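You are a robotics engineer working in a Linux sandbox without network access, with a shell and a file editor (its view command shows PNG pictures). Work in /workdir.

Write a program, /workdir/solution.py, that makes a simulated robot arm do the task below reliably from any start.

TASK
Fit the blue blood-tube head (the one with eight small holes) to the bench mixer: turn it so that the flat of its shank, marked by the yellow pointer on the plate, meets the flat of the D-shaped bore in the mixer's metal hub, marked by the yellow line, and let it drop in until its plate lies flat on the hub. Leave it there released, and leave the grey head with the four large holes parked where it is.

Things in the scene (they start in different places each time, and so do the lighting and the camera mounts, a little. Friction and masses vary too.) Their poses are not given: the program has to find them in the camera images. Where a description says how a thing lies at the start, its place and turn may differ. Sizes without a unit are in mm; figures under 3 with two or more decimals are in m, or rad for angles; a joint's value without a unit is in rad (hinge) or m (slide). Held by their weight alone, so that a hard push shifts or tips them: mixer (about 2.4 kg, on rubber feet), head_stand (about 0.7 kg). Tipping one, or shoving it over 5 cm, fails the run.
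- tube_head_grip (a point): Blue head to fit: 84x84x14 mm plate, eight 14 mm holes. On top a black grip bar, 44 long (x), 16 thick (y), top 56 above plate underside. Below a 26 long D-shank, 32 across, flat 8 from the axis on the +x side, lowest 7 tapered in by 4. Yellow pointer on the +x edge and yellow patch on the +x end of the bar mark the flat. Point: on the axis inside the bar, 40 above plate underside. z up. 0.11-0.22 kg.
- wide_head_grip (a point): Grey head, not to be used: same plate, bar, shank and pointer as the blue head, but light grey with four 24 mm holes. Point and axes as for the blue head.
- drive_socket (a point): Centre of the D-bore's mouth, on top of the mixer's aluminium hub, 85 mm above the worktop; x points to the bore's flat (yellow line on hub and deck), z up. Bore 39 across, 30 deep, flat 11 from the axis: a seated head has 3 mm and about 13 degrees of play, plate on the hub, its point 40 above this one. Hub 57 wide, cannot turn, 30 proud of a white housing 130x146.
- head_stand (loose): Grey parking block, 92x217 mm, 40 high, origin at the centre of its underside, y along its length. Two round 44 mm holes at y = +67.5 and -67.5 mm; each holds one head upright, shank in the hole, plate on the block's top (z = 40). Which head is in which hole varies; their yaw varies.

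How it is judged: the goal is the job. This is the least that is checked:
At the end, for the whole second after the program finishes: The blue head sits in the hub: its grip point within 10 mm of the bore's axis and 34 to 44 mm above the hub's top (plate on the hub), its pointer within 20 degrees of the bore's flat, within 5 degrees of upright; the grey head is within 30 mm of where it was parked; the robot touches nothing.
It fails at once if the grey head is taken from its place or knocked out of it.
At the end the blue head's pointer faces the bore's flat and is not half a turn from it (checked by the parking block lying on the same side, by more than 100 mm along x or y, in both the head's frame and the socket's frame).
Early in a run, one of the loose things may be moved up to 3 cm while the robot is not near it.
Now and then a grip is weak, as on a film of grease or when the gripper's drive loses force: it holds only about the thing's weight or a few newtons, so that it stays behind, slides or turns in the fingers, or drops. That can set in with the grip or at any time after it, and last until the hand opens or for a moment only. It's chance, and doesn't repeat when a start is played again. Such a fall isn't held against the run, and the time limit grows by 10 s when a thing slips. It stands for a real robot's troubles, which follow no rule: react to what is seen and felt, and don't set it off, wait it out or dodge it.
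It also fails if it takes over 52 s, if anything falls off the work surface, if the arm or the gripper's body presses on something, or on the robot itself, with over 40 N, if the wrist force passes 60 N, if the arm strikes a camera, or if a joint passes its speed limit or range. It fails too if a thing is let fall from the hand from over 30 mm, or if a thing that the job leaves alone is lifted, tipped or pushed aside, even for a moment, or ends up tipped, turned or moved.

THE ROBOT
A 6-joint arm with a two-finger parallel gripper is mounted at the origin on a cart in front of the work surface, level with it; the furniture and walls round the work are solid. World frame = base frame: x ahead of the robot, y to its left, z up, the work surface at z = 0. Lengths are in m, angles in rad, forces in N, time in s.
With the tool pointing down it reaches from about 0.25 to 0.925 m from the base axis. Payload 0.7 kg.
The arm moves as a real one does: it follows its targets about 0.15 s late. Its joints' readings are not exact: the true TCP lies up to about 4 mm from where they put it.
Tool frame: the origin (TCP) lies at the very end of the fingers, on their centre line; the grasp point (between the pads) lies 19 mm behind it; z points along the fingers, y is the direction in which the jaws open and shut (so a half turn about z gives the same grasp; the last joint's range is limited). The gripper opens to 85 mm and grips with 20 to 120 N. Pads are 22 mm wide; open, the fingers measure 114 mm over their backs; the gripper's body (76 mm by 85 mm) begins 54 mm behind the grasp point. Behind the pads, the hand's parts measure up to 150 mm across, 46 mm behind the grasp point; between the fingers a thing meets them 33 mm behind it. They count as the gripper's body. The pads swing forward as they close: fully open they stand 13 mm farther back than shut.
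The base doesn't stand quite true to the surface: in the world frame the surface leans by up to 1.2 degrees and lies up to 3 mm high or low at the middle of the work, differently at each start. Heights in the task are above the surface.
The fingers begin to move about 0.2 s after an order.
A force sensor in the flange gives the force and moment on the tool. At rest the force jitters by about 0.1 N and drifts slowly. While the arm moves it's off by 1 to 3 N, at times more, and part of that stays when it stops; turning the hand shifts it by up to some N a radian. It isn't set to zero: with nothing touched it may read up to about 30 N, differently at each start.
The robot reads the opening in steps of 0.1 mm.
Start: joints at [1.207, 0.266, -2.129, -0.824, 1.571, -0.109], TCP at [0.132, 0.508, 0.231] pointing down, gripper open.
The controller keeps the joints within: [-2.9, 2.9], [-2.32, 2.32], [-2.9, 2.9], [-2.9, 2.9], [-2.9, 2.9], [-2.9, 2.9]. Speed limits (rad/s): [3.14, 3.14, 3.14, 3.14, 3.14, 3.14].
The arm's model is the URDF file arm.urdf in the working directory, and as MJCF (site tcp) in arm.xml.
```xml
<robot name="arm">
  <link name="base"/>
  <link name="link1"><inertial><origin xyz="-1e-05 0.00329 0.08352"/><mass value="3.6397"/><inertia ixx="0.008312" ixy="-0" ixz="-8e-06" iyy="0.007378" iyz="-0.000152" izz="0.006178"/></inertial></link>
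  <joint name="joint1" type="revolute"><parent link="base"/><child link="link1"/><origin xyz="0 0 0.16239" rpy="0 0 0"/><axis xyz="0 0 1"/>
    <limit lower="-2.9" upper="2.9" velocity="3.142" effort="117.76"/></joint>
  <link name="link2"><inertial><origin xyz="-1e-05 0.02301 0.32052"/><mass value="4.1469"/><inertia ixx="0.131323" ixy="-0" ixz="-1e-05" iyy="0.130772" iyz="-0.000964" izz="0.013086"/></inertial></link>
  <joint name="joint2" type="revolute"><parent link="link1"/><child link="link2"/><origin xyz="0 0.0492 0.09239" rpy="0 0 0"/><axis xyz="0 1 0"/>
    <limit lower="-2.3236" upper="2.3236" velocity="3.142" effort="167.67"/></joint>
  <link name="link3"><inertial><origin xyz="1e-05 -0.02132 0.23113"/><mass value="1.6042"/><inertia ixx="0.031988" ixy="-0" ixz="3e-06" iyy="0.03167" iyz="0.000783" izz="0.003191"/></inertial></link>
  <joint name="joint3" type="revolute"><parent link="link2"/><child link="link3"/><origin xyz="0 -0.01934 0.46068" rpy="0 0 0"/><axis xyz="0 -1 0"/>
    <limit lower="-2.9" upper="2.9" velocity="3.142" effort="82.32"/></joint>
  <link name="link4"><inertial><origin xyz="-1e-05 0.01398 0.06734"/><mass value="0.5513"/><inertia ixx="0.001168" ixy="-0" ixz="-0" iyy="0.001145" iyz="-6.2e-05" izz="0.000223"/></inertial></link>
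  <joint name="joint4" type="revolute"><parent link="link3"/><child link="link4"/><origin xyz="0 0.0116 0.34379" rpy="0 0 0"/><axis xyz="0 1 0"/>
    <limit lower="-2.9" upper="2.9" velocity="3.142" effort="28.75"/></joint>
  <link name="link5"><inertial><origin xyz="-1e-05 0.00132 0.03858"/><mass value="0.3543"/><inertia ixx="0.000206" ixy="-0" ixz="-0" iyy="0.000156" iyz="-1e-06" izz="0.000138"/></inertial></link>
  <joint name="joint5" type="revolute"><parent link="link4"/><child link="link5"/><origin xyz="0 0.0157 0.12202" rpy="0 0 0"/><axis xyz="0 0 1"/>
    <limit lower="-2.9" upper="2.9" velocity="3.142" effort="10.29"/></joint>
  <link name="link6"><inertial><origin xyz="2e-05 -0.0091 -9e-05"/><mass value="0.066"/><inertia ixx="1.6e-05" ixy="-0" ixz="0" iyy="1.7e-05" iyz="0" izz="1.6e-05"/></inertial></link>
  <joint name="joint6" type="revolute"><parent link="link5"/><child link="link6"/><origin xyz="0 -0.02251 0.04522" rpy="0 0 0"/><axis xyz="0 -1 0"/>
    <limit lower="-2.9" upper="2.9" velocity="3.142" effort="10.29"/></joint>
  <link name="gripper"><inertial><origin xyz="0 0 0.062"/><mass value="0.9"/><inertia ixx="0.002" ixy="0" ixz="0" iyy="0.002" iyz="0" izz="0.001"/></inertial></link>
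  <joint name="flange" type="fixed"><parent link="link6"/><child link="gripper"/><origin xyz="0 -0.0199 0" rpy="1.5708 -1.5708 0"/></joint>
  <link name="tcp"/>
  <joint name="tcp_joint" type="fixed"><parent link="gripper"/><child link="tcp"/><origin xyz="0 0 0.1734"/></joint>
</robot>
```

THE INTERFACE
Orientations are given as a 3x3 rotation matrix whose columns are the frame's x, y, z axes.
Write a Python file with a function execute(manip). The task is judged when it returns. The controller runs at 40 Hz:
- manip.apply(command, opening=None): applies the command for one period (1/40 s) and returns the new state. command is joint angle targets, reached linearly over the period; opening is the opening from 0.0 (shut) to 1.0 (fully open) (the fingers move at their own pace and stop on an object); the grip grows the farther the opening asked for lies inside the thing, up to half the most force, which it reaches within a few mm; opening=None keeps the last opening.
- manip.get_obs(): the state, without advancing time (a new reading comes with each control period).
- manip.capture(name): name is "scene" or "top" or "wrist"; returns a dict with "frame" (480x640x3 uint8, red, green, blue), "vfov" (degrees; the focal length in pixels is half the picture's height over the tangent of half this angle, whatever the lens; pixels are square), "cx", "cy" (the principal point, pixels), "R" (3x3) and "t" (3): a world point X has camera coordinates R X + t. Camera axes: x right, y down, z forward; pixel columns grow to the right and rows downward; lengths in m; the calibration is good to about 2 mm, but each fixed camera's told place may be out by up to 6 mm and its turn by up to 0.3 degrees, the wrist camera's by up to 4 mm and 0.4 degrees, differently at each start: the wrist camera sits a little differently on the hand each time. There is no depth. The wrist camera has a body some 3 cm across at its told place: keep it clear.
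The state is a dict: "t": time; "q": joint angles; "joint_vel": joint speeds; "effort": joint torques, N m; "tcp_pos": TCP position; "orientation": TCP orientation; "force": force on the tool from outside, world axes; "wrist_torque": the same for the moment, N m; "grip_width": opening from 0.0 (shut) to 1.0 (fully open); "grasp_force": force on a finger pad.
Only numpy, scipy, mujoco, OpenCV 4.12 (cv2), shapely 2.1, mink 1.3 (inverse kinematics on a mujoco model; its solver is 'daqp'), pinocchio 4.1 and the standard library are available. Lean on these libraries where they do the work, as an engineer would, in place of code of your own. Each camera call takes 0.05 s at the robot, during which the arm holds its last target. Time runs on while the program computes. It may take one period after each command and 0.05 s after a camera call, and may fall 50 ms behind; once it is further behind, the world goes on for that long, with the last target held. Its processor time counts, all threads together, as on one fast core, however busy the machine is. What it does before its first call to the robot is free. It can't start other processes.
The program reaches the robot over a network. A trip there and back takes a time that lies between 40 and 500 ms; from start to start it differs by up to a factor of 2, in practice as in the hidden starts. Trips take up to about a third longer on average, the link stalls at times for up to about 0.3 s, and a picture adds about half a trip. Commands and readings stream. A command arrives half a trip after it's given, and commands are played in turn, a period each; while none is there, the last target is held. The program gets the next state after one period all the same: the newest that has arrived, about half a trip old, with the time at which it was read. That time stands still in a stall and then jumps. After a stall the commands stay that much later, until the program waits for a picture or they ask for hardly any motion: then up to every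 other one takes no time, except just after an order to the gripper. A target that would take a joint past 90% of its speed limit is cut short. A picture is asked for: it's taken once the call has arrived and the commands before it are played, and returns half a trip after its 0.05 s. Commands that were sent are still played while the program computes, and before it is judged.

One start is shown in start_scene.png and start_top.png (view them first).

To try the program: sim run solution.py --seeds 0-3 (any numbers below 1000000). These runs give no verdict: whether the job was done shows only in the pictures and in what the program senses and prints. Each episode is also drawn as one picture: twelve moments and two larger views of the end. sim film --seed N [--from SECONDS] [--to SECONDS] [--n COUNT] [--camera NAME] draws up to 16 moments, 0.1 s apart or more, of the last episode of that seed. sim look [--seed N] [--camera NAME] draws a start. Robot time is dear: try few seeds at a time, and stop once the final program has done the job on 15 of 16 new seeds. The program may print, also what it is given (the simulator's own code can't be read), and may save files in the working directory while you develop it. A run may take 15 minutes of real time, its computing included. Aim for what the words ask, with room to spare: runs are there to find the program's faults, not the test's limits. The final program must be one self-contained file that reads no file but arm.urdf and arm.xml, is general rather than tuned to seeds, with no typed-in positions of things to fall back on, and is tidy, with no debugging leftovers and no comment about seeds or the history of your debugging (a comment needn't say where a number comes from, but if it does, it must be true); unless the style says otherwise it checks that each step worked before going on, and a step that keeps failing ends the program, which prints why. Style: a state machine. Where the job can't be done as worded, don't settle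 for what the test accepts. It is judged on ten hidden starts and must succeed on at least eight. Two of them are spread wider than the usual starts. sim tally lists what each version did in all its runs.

View /workdir/start_scene.png

View /workdir/start_top.png

```bash
cd /workdir; ls -la; cat arm.xml; sim --help; nproc
```

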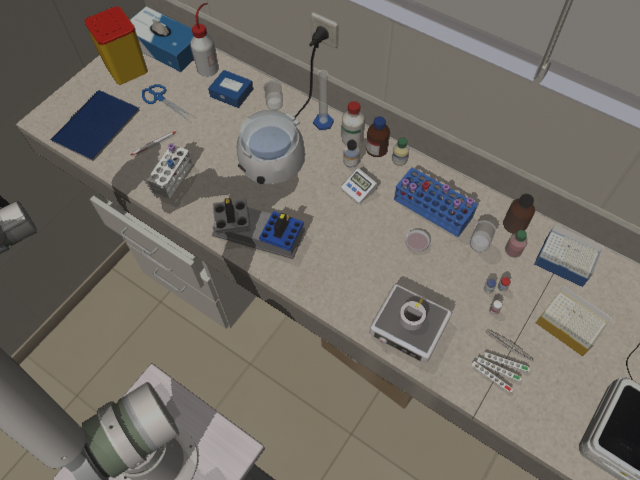

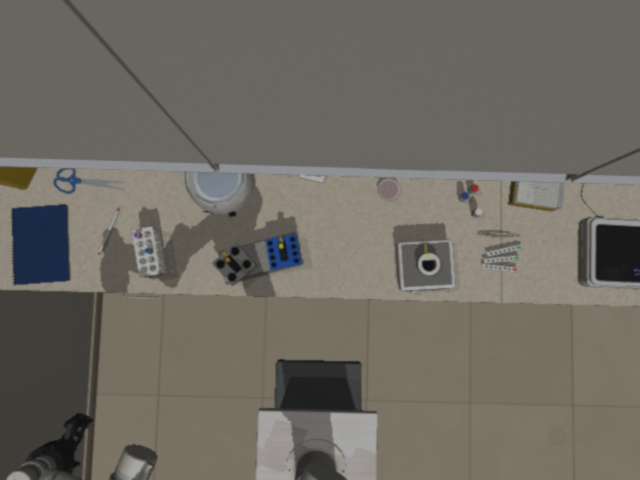

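```text
total 692
drwxr-xr-x  3 agent agent   4096 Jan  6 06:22 .
drwxr-xr-x 23 root  root    4096 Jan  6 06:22 ..
-rw-r--r--  1 agent agent   3029 Jan  1  1970 arm.urdf
-rw-r--r--  1 agent agent   2070 Jan  1  1970 arm.xml
drwxr-xr-x  2 agent agent   4096 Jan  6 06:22 pics
-rw-r--r--  1 agent agent 396645 Jan  1  1970 start_scene.png
-rw-r--r--  1 agent agent 286751 Jan  1  1970 start_top.png
<mujoco model="arm">
  <compiler angle="radian" eulerseq="XYZ"/>
  <worldbody>
    <body name="link1" pos="0 0 0.16239" euler="0 0 0">
      <joint name="joint1" axis="0 0 1" range="-2.9 2.9" armature="2.61"/>
      <inertial pos="-1e-05 0.00329 0.08352" mass="3.6397" fullinertia="0.008312 0.007378 0.006178 -0 -8e-06 -0.000152"/>
      <body name="link2" pos="0 0.0492 0.09239" euler="0 0 0">
        <joint name="joint2" axis="0 1 0" range="-2.3236 2.3236" armature="4.22"/>
        <inertial pos="-1e-05 0.02301 0.32052" mass="4.1469" fullinertia="0.131323 0.130772 0.013086 -0 -1e-05 -0.000964"/>
        <body name="link3" pos="0 -0.01934 0.46068" euler="0 0 0">
          <joint name="joint3" axis="0 -1 0" range="-2.9 2.9" armature="0.944"/>
          <inertial pos="1e-05 -0.02132 0.23113" mass="1.6042" fullinertia="0.031988 0.03167 0.003191 -0 3e-06 0.000783"/>
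          <body name="link4" pos="0 0.0116 0.34379" euler="0 0 0">
            <joint name="joint4" axis="0 1 0" range="-2.9 2.9" armature="0.153"/>
            <inertial pos="-1e-05 0.01398 0.06734" mass="0.5513" fullinertia="0.001168 0.001145 0.000223 -0 -0 -6.2e-05"/>
            <body name="link5" pos="0 0.0157 0.12202" euler="0 0 0">
              <joint name="joint5" axis="0 0 1" range="-2.9 2.9" armature="0.0351"/>
              <inertial pos="-1e-05 0.00132 0.03858" mass="0.3543" fullinertia="0.000206 0.000156 0.000138 -0 -0 -1e-06"/>
              <body name="link6" pos="0 -0.02251 0.04522" euler="0 0 0">
                <joint name="joint6" axis="0 -1 0" range="-2.9 2.9" armature="0.0277"/>
                <inertial pos="2e-05 -0.0091 -9e-05" mass="0.066" fullinertia="1.6e-05 1.7e-05 1.6e-05 -0 0 0"/>
                <body name="gripper" pos="0 -0.0199 0" euler="1.5708 -1.5708 0">
                  <inertial pos="0 0 0.062" mass="0.9" diaginertia="0.002 0.002 0.001"/>
                  <site name="tcp" pos="0 0 0.1734"/>
                </body>
              </body>
            </body>
          </body>
        </body>
      </body>
    </body>
  </worldbody>
</mujoco>usage: sim [-h] {run,look,film,tally} ...

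positional arguments:
  {run,look,film,tally}

options:
  -h, --help            show this help message and exit
4
```

```bash
cd /workdir; sim run --help; sim look --help; sim film --help; sim tally; for s in 1 2 3 4 5 6; do sim look --seed $s; done; ls pics
```

```text
usage: sim run [-h] [--seeds SEEDS] [--film] program

positional arguments:
  program

options:
  -h, --help     show this help message and exit
  --seeds SEEDS
  --film
usage: sim look [-h] [--seed SEED] [--camera CAMERA]

options:
  -h, --help       show this help message and exit
  --seed SEED
  --camera CAMERA
usage: sim film [-h] [--seed SEED] [--from START] [--to STOP] [--n N]
                [--camera CAMERA]

options:
  -h, --help       show this help message and exit
  --seed SEED
  --from START
  --to STOP
  --n N
  --camera CAMERA
no runs yet
picture: /workdir/pics/look_1.png
picture: /workdir/pics/look_2.png
picture: /workdir/pics/look_3.png
picture: /workdir/pics/look_4.png
picture: /workdir/pics/look_5.png
picture: /workdir/pics/look_6.png
look_1.png
look_2.png
look_3.png
look_4.png
look_5.png
look_6.png
```

View /workdir/pics/look_1.png

```bash
cd /workdir; python3 -c "
import cv2
print(cv2.imread('pics/look_1.png').shape)"; sim look --seed 1 --camera wrist; sim look --seed 1 --camera top; ls pics
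```

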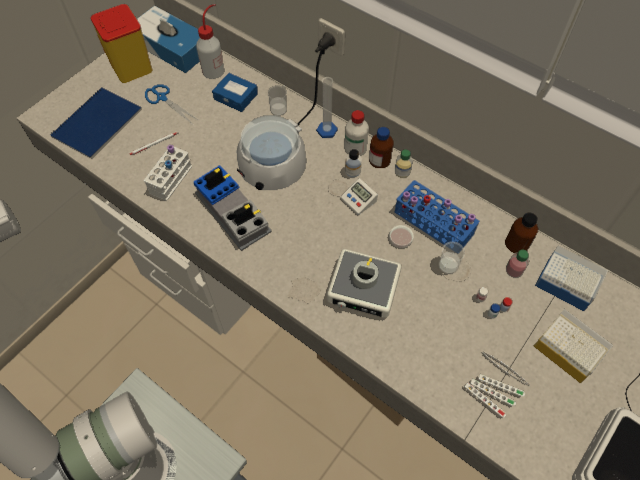

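```text
(480, 640, 3)
picture: /workdir/pics/look_7.png
picture: /workdir/pics/look_8.png
look_1.png
look_2.png
look_3.png
look_4.png
look_5.png
look_6.png
look_7.png
look_8.png
```

```bash
cd /workdir; python3 -c "
import cv2,numpy as np
im=[cv2.imread(f'pics/look_{i}.png') for i in range(2,9)]
im.append(im[0]*0)
cv2.imwrite('m.png',np.vstack([np.hstack(im[0:2]),np.hstack(im[2:4])]))
cv2.imwrite('m2.png',np.vstack([np.hstack(im[4:6]),np.hstack(im[6:8])]))"
```

View /workdir/m.png

View /workdir/m2.png

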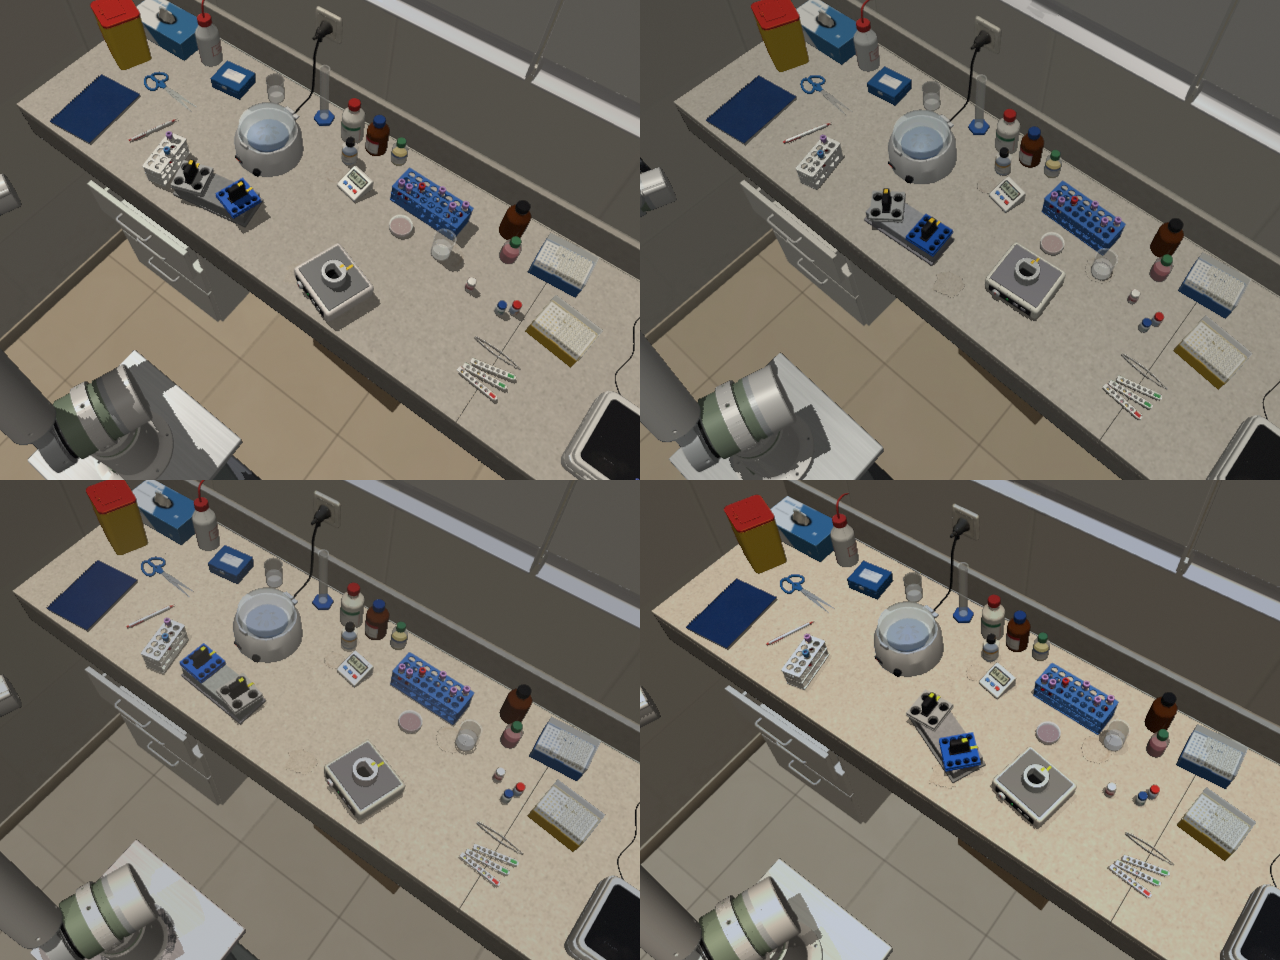

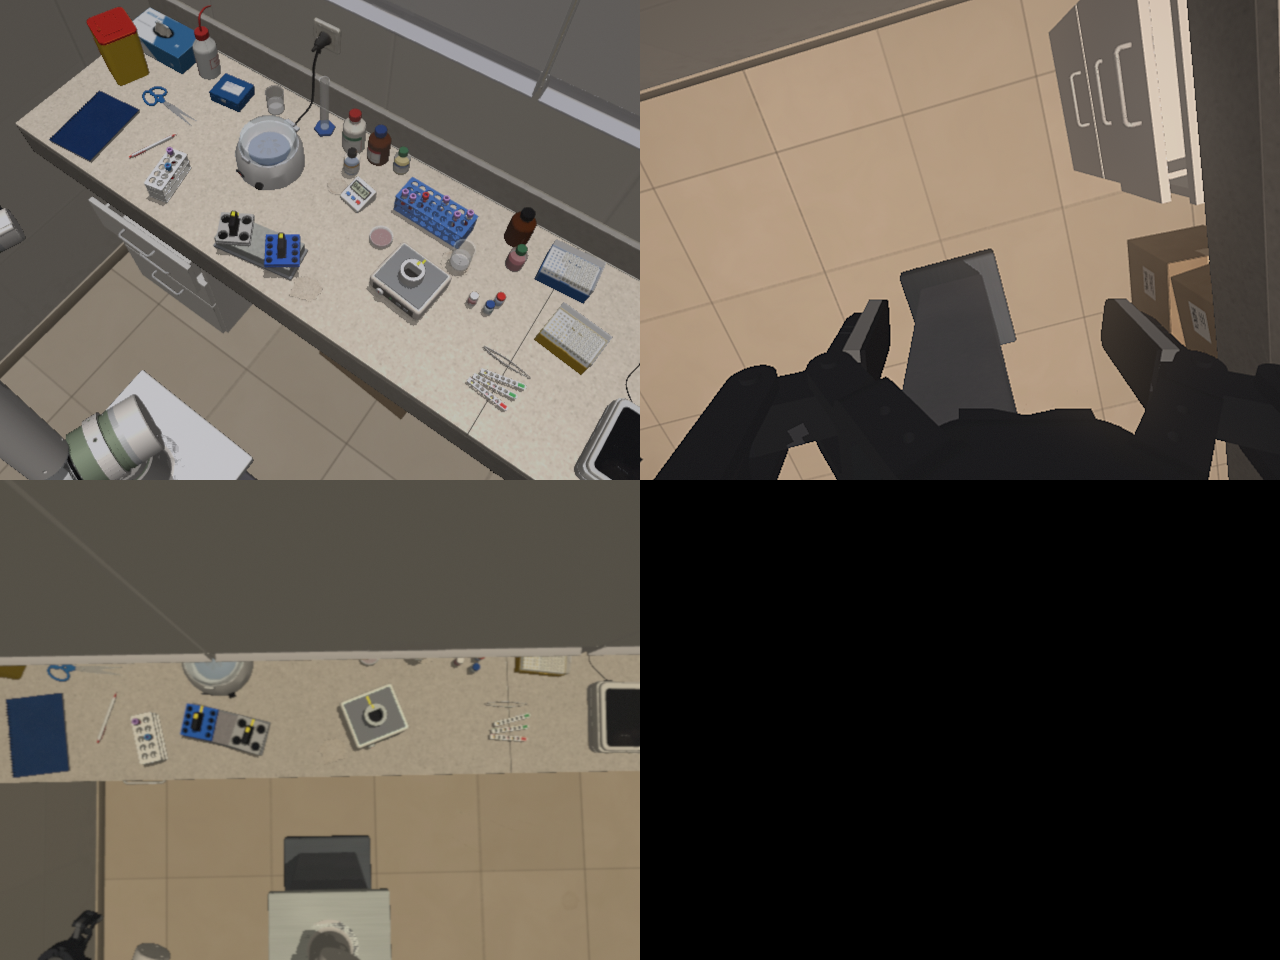

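```bash
cd /workdir; mkdir -p dev data; cat > dev/probe0.py <<'E'
import numpy as np, pickle, time
def execute(m):
    np.set_printoptions(precision=4,suppress=True)
    o=m.get_obs(); print(o)
    d={}
    for n in ("scene","top","wrist"):
        c=m.capture(n); d[n]=c
        print(n,m.get_obs()['t'],{k:v for k,v in c.items() if k!='frame'}, 'pos',-c['R'].T@c['t'])
    R=o['orientation']; c=d['wrist']
    print('cam in tool',R.T@(-c['R'].T@c['t']-o['tcp_pos']),R.T@c['R'].T)
    pickle.dump(d,open('data/p0.pkl','wb'))
    q=o['q'].copy()
    for i in range(30):
        q[5]+=0.01
        s=m.apply(q); print(round(s['t'],3),s['q'][5].round(4),round(q[5],4),s['force'])
E
sim run dev/probe0.py --seeds 0
```

```text
seed 0: ran (2.77 s)
  peaks (forces smoothed over 0.04 s; joint_speed as a share of its limit): {'wrist_N': 0.02, 'joint_speed': 0.12}
  printed:
    {'t': 0.0, 'q': array([ 1.2069,  0.2662, -2.129 , -0.8231,  1.5708, -0.1092]), 'joint_vel': array([ 0.0015, -0.001 , -0.0023, -0.0008, -0.0023, -0.0002]), 'effort': array([ -0.026 , -16.9364,   9.1342,  -2.5163,  -0.0064,   0.0042]), 'tcp_pos': array([0.1322, 0.5078, 0.2308]), 'orientation': array([[ 0.252 ,  0.9677, -0.0005],
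           [ 0.9677, -0.252 , -0.0012],
           [-0.0013, -0.0001, -1.    ]]), 'force': array([ 2.8721,  5.1608, -8.6215]), 'wrist_torque': array([ 0.1326, -0.1696, -0.0564]), 'grasp_force': 0.0, 'grip_width': 0.999718969555035}
    scene 0.1583 {'vfov': 42.82279559514123, 'cx': 321.3116419708915, 'cy': 234.7485849232509, 'R': array([[ 0.5948, -0.8034, -0.0287],
           [-0.6977, -0.4981, -0.5149],
           [ 0.3993,  0.3263, -0.8568]]), 't': array([-0.3586,  0.4473,  1.2486])} pos [ 0.0268 -0.4727  1.2898]
    top 0.3833 {'vfov': 49.56382231707466, 'cx': 328.07927479060373, 'cy': 241.41201019975475, 'R': array([[ 0.0027, -1.    , -0.0094],
           [-0.9963, -0.0019, -0.0863],
           [ 0.0862,  0.0096, -0.9962]]), 't': array([0.0159, 0.6253, 1.3429])} pos [0.5071 0.0042 1.3919]
    wrist 0.5917 {'vfov': 67.74678650148722, 'cx': 316.1391505080051, 'cy': 235.88268667923026, 'R': array([[ 0.9677, -0.252 ,  0.0005],
           [-0.2422, -0.9293,  0.2788],
           [-0.0698, -0.2699, -0.9603]]), 't': array([0.0174, 0.4678, 0.5253])} pos [0.1331 0.5809 0.374 ]
    cam in tool [ 0.0708 -0.0177 -0.1433] [[ 0.     -0.9607 -0.2776]
     [ 1.     -0.0002  0.0006]
     [-0.0007 -0.2776  0.9607]]
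    0.617 -0.1091 -0.0992 [ 3.0142  4.9779 -8.3842]
    0.642 -0.1091 -0.0892 [ 2.7353  5.1936 -8.4161]
    0.675 -0.1091 -0.0792 [ 2.8492  5.2371 -8.4219]
    0.692 -0.1091 -0.0692 [ 2.6522  5.1216 -8.4915]
    0.725 -0.1091 -0.0592 [ 2.9369  5.0629 -8.7126]
    0.742 -0.1091 -0.0492 [ 2.9833  5.2805 -8.8151]
    0.775 -0.1087 -0.0392 [ 2.6175  5.1185 -8.6882]
    0.8 -0.1055 -0.0292 [ 2.6069  5.4565 -8.3441]
    0.825 -0.1009 -0.0192 [ 2.7069  5.2243 -8.5713]
    0.85 -0.095 -0.0092 [ 3.1241  4.9146 -8.3587]
    0.867 -0.0905 0.0008 [ 2.9652  4.8985 -8.9411]
    0.9 -0.0805 0.0108 [ 2.9428  5.2564 -8.7691]
    0.925 -0.0723 0.0208 [ 3.1588  5.125  -9.2061]
    0.95 -0.0637 0.0308 [ 2.9429  4.5489 -8.7366]
    0.975 -0.0546 0.0408 [ 3.0925  5.3445 -8.9951]
    1.0 -0.0454 0.0508 [ 3.404   5.3582 -9.1985]
    1.017 -0.0391 0.0608 [ 3.3906  5.0512 -9.0355]
    1.05 -0.0264 0.0708 [ 3.2137  5.0586 -8.934 ]
    1.075 -0.0168 0.0808 [ 3.027   5.1803 -8.7049]
    1.1 -0.0075 0.0908 [ 3.4024  5.0747 -8.9711]
    1.125 0.0018 0.1008 [ 3.3972  5.2405 -8.9098]
    1.15 0.0112 0.1108 [ 3.8417  5.0657 -9.0373]
    1.175 0.0208 0.1208 [ 3.7483  4.5992 -8.857 ]
    1.2 0.0304 0.1308 [ 4.2211  5.6088 -9.1254]
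    1.225 0.0401 0.1408 [ 4.1748  4.6981 -8.626 ]
    1.242 0.0467 0.1508 [ 3.5065  5.1513 -8.828 ]
    1.275 0.0597 0.1608 [ 3.8295  4.7086 -8.2676]
    1.3 0.0696 0.1708 [ 3.4996  4.7405 -8.5673]
    1.325 0.0795 0.1808 [ 3.6197  4.8908 -8.7912]
    1.35 0.0895 0.1908 [ 4.0074  4.5855 -8.957 ]
seed 0 drawn, picture: /workdir/pics/film_1_0.png
1 run
```

```bash
cd /workdir; cat > dev/g.py <<'E'
import numpy as np,pickle,cv2
np.set_printoptions(precision=4,suppress=True)
d=pickle.load(open('data/p0.pkl','rb'))
def ray(c,u,v):
    f=240/np.tan(np.radians(c['vfov'])/2)
    return -c['R'].T@c['t'], c['R'].T@np.array([(u-c['cx'])/f,(v-c['cy'])/f,1])
def pl(c,u,v,z):
    o,r=ray(c,u,v); return o+r*(z-o[2])/r[2]
def rect(c,z,res=0.001):
    xs=np.arange(0.9,0.3,-res); ys=np.arange(0.6,-0.6,-res)
    X,Y=np.meshgrid(xs,ys,indexing='ij'); P=np.stack([X,Y,X*0+z],-1)@c['R'].T+c['t']
    f=240/np.tan(np.radians(c['vfov'])/2)
    return cv2.remap(c['frame'],(P[...,0]/P[...,2]*f+c['cx']).astype('f4'),(P[...,1]/P[...,2]*f+c['cy']).astype('f4'),cv2.INTER_CUBIC)
cv2.imwrite('m.png',np.vstack([rect(d['scene'],.07),rect(d['top'],.07)])[...,::-1])
cv2.imwrite('m2.png',np.hstack([d['scene']['frame'],d['top']['frame']])[...,::-1])
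E
python3 dev/g.py
```

View /workdir/m.png

View /workdir/m2.png

View /workdir/pics/film_1_0.png

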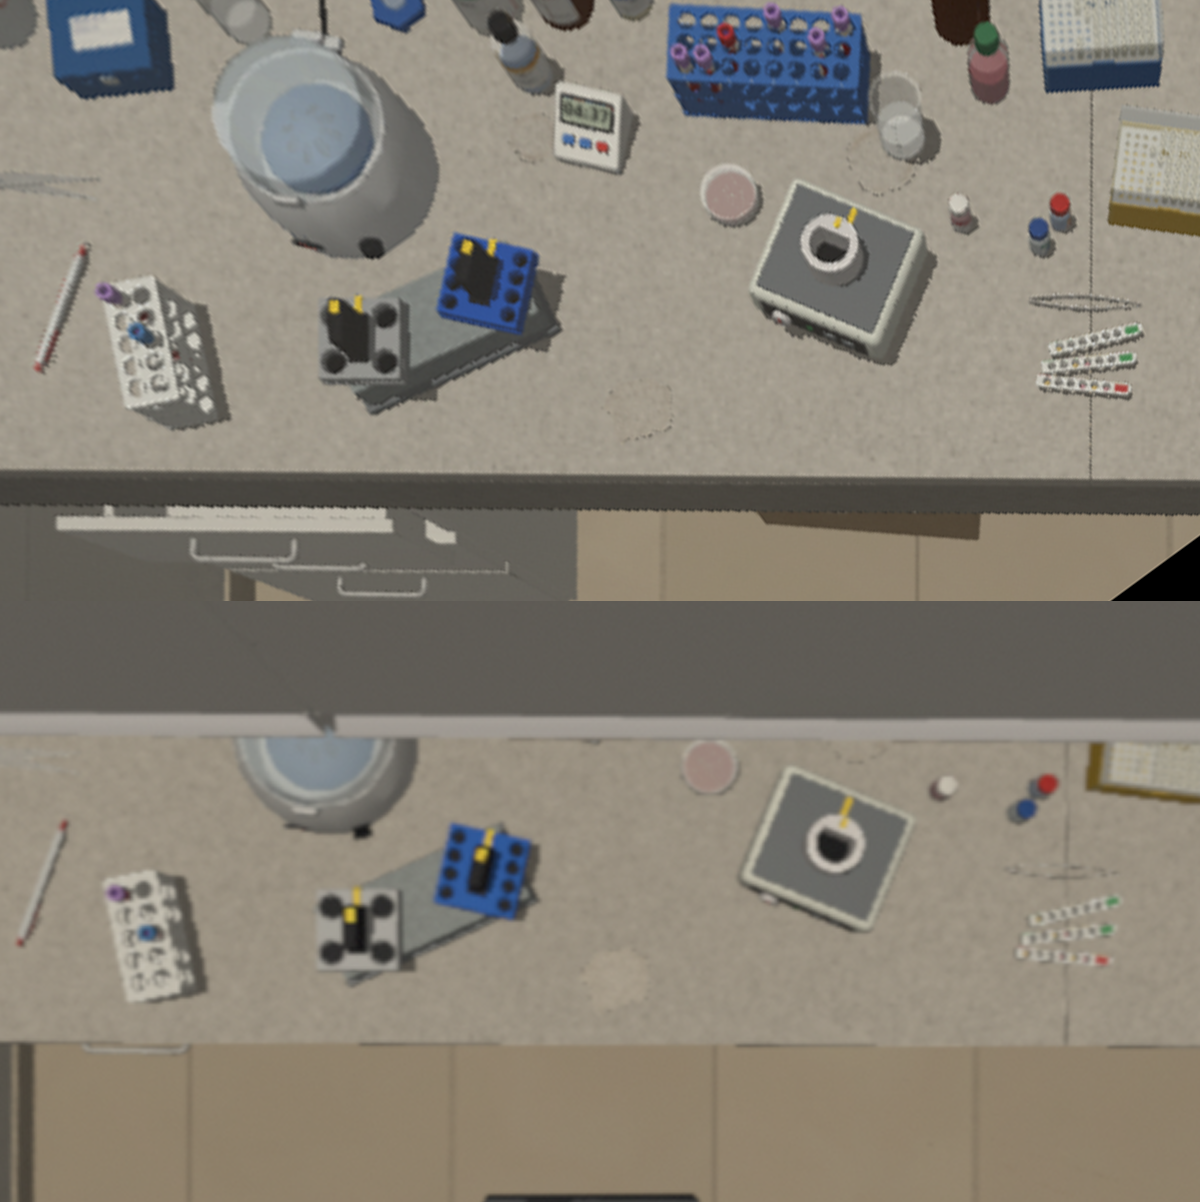

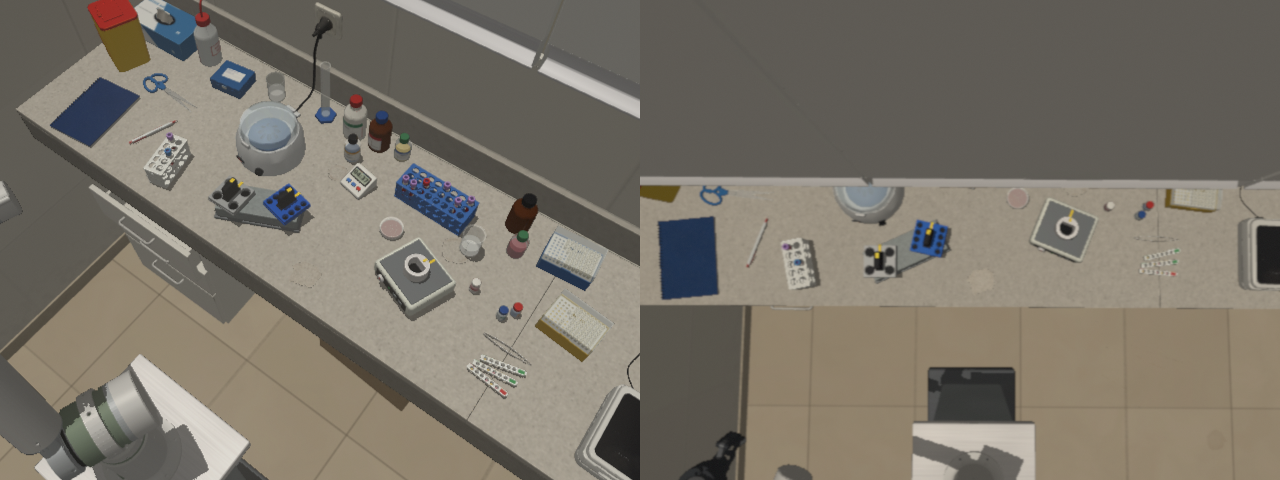

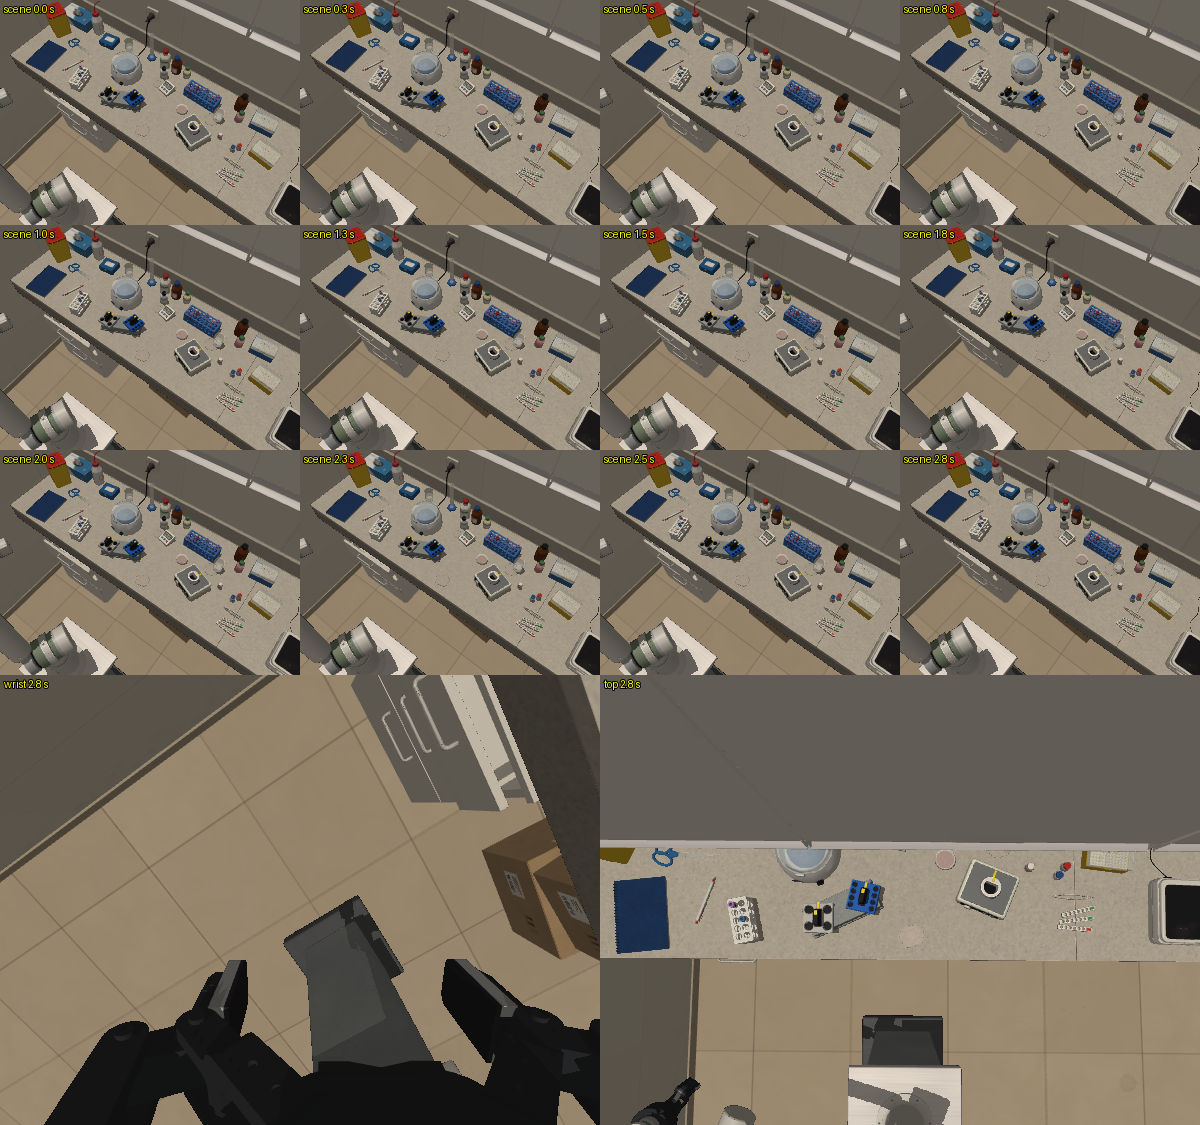

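```bash
cd /workdir; cat >> dev/g.py <<'E'
for uv in [(537,72),(537,62),(400,5),(630,115)]:
  for z in (.4,.45,.5,.55,.6): print(uv,pl(d['scene'],*uv,z))
for z in (.4,.45,.5,.55,.6): print(pl(d['top'],320,185,z),pl(d['top'],320,178,z))
import mujoco
m=mujoco.MjModel.from_xml_path('arm.xml');dd=mujoco.MjData(m)
for q in ([1.207, 0.266, -2.129, -0.824, 1.571, -0.109],[0,0.5,-1.8,-0.84,1.571,0],[0,0.5,-1.8,-0.84,1.571,1]):
  dd.qpos[:]=q;mujoco.mj_kinematics(m,dd);print(dd.xpos,dd.site_xpos,dd.site_xmat.reshape(3,3))
E
python3 dev/g.py
```

```text
(537, 72) [ 0.9951 -0.2587  0.4   ]
(537, 72) [ 0.9407 -0.2707  0.45  ]
(537, 72) [ 0.8863 -0.2827  0.5   ]
(537, 72) [ 0.8319 -0.2947  0.55  ]
(537, 72) [ 0.7775 -0.3068  0.6   ]
(537, 62) [ 1.0205 -0.2461  0.4   ]
(537, 62) [ 0.9646 -0.2589  0.45  ]
(537, 62) [ 0.9088 -0.2716  0.5   ]
(537, 62) [ 0.8529 -0.2843  0.55  ]
(537, 62) [ 0.7971 -0.2971  0.6   ]
(400, 5) [1.0106 0.074  0.4   ]
(400, 5) [0.9553 0.0433 0.45  ]
(400, 5) [0.9    0.0126 0.5   ]
(400, 5) [ 0.8447 -0.0181  0.55  ]
(400, 5) [ 0.7894 -0.0489  0.6   ]
(630, 115) [ 0.9919 -0.4513  0.4   ]
(630, 115) [ 0.9377 -0.4525  0.45  ]
(630, 115) [ 0.8834 -0.4537  0.5   ]
(630, 115) [ 0.8292 -0.4549  0.55  ]
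(630, 115) [ 0.775  -0.4561  0.6   ]
[0.7024 0.0296 0.4   ] [0.7162 0.0297 0.4   ]
[0.6926 0.0283 0.45  ] [0.7056 0.0284 0.45  ]
[0.6827 0.027  0.5   ] [0.6951 0.0271 0.5   ]
[0.6729 0.0258 0.55  ] [0.6845 0.0258 0.55  ]
[0.663  0.0245 0.6   ] [0.674  0.0245 0.6   ]
[[ 0.      0.      0.    ]
 [ 0.      0.      0.1624]
 [-0.046   0.0175  0.2548]
 [ 0.0152  0.1238  0.6993]
 [ 0.0874  0.3461  0.4469]
 [ 0.1162  0.4657  0.4469]
 [ 0.1323  0.508   0.4244]
 [ 0.1322  0.508   0.4045]] [[0.1322 0.508  0.2311]] [[ 0.2521  0.9677 -0.0003]
 [ 0.9677 -0.2521 -0.0001]
 [-0.0002 -0.0002 -1.    ]]
[[0.     0.     0.    ]
 [0.     0.     0.1624]
 [0.     0.0492 0.2548]
 [0.2209 0.0299 0.6591]
 [0.4772 0.0415 0.43  ]
 [0.5985 0.0572 0.4435]
 [0.6459 0.0572 0.4261]
 [0.6481 0.0572 0.4063]] [[0.6673 0.0572 0.234 ]] [[ 0.9939  0.      0.1106]
 [-0.     -1.      0.0002]
 [ 0.1106 -0.0002 -0.9939]]
[[0.     0.     0.    ]
 [0.     0.     0.1624]
 [0.     0.0492 0.2548]
 [0.2209 0.0299 0.6591]
 [0.4772 0.0415 0.43  ]
 [0.5985 0.0572 0.4435]
 [0.6459 0.0572 0.4261]
 [0.6481 0.0572 0.4063]] [[0.6673 0.0572 0.234 ]] [[ 0.537  -0.8363  0.1106]
 [-0.8415 -0.5403  0.0002]
 [ 0.0596 -0.0932 -0.9939]]
```

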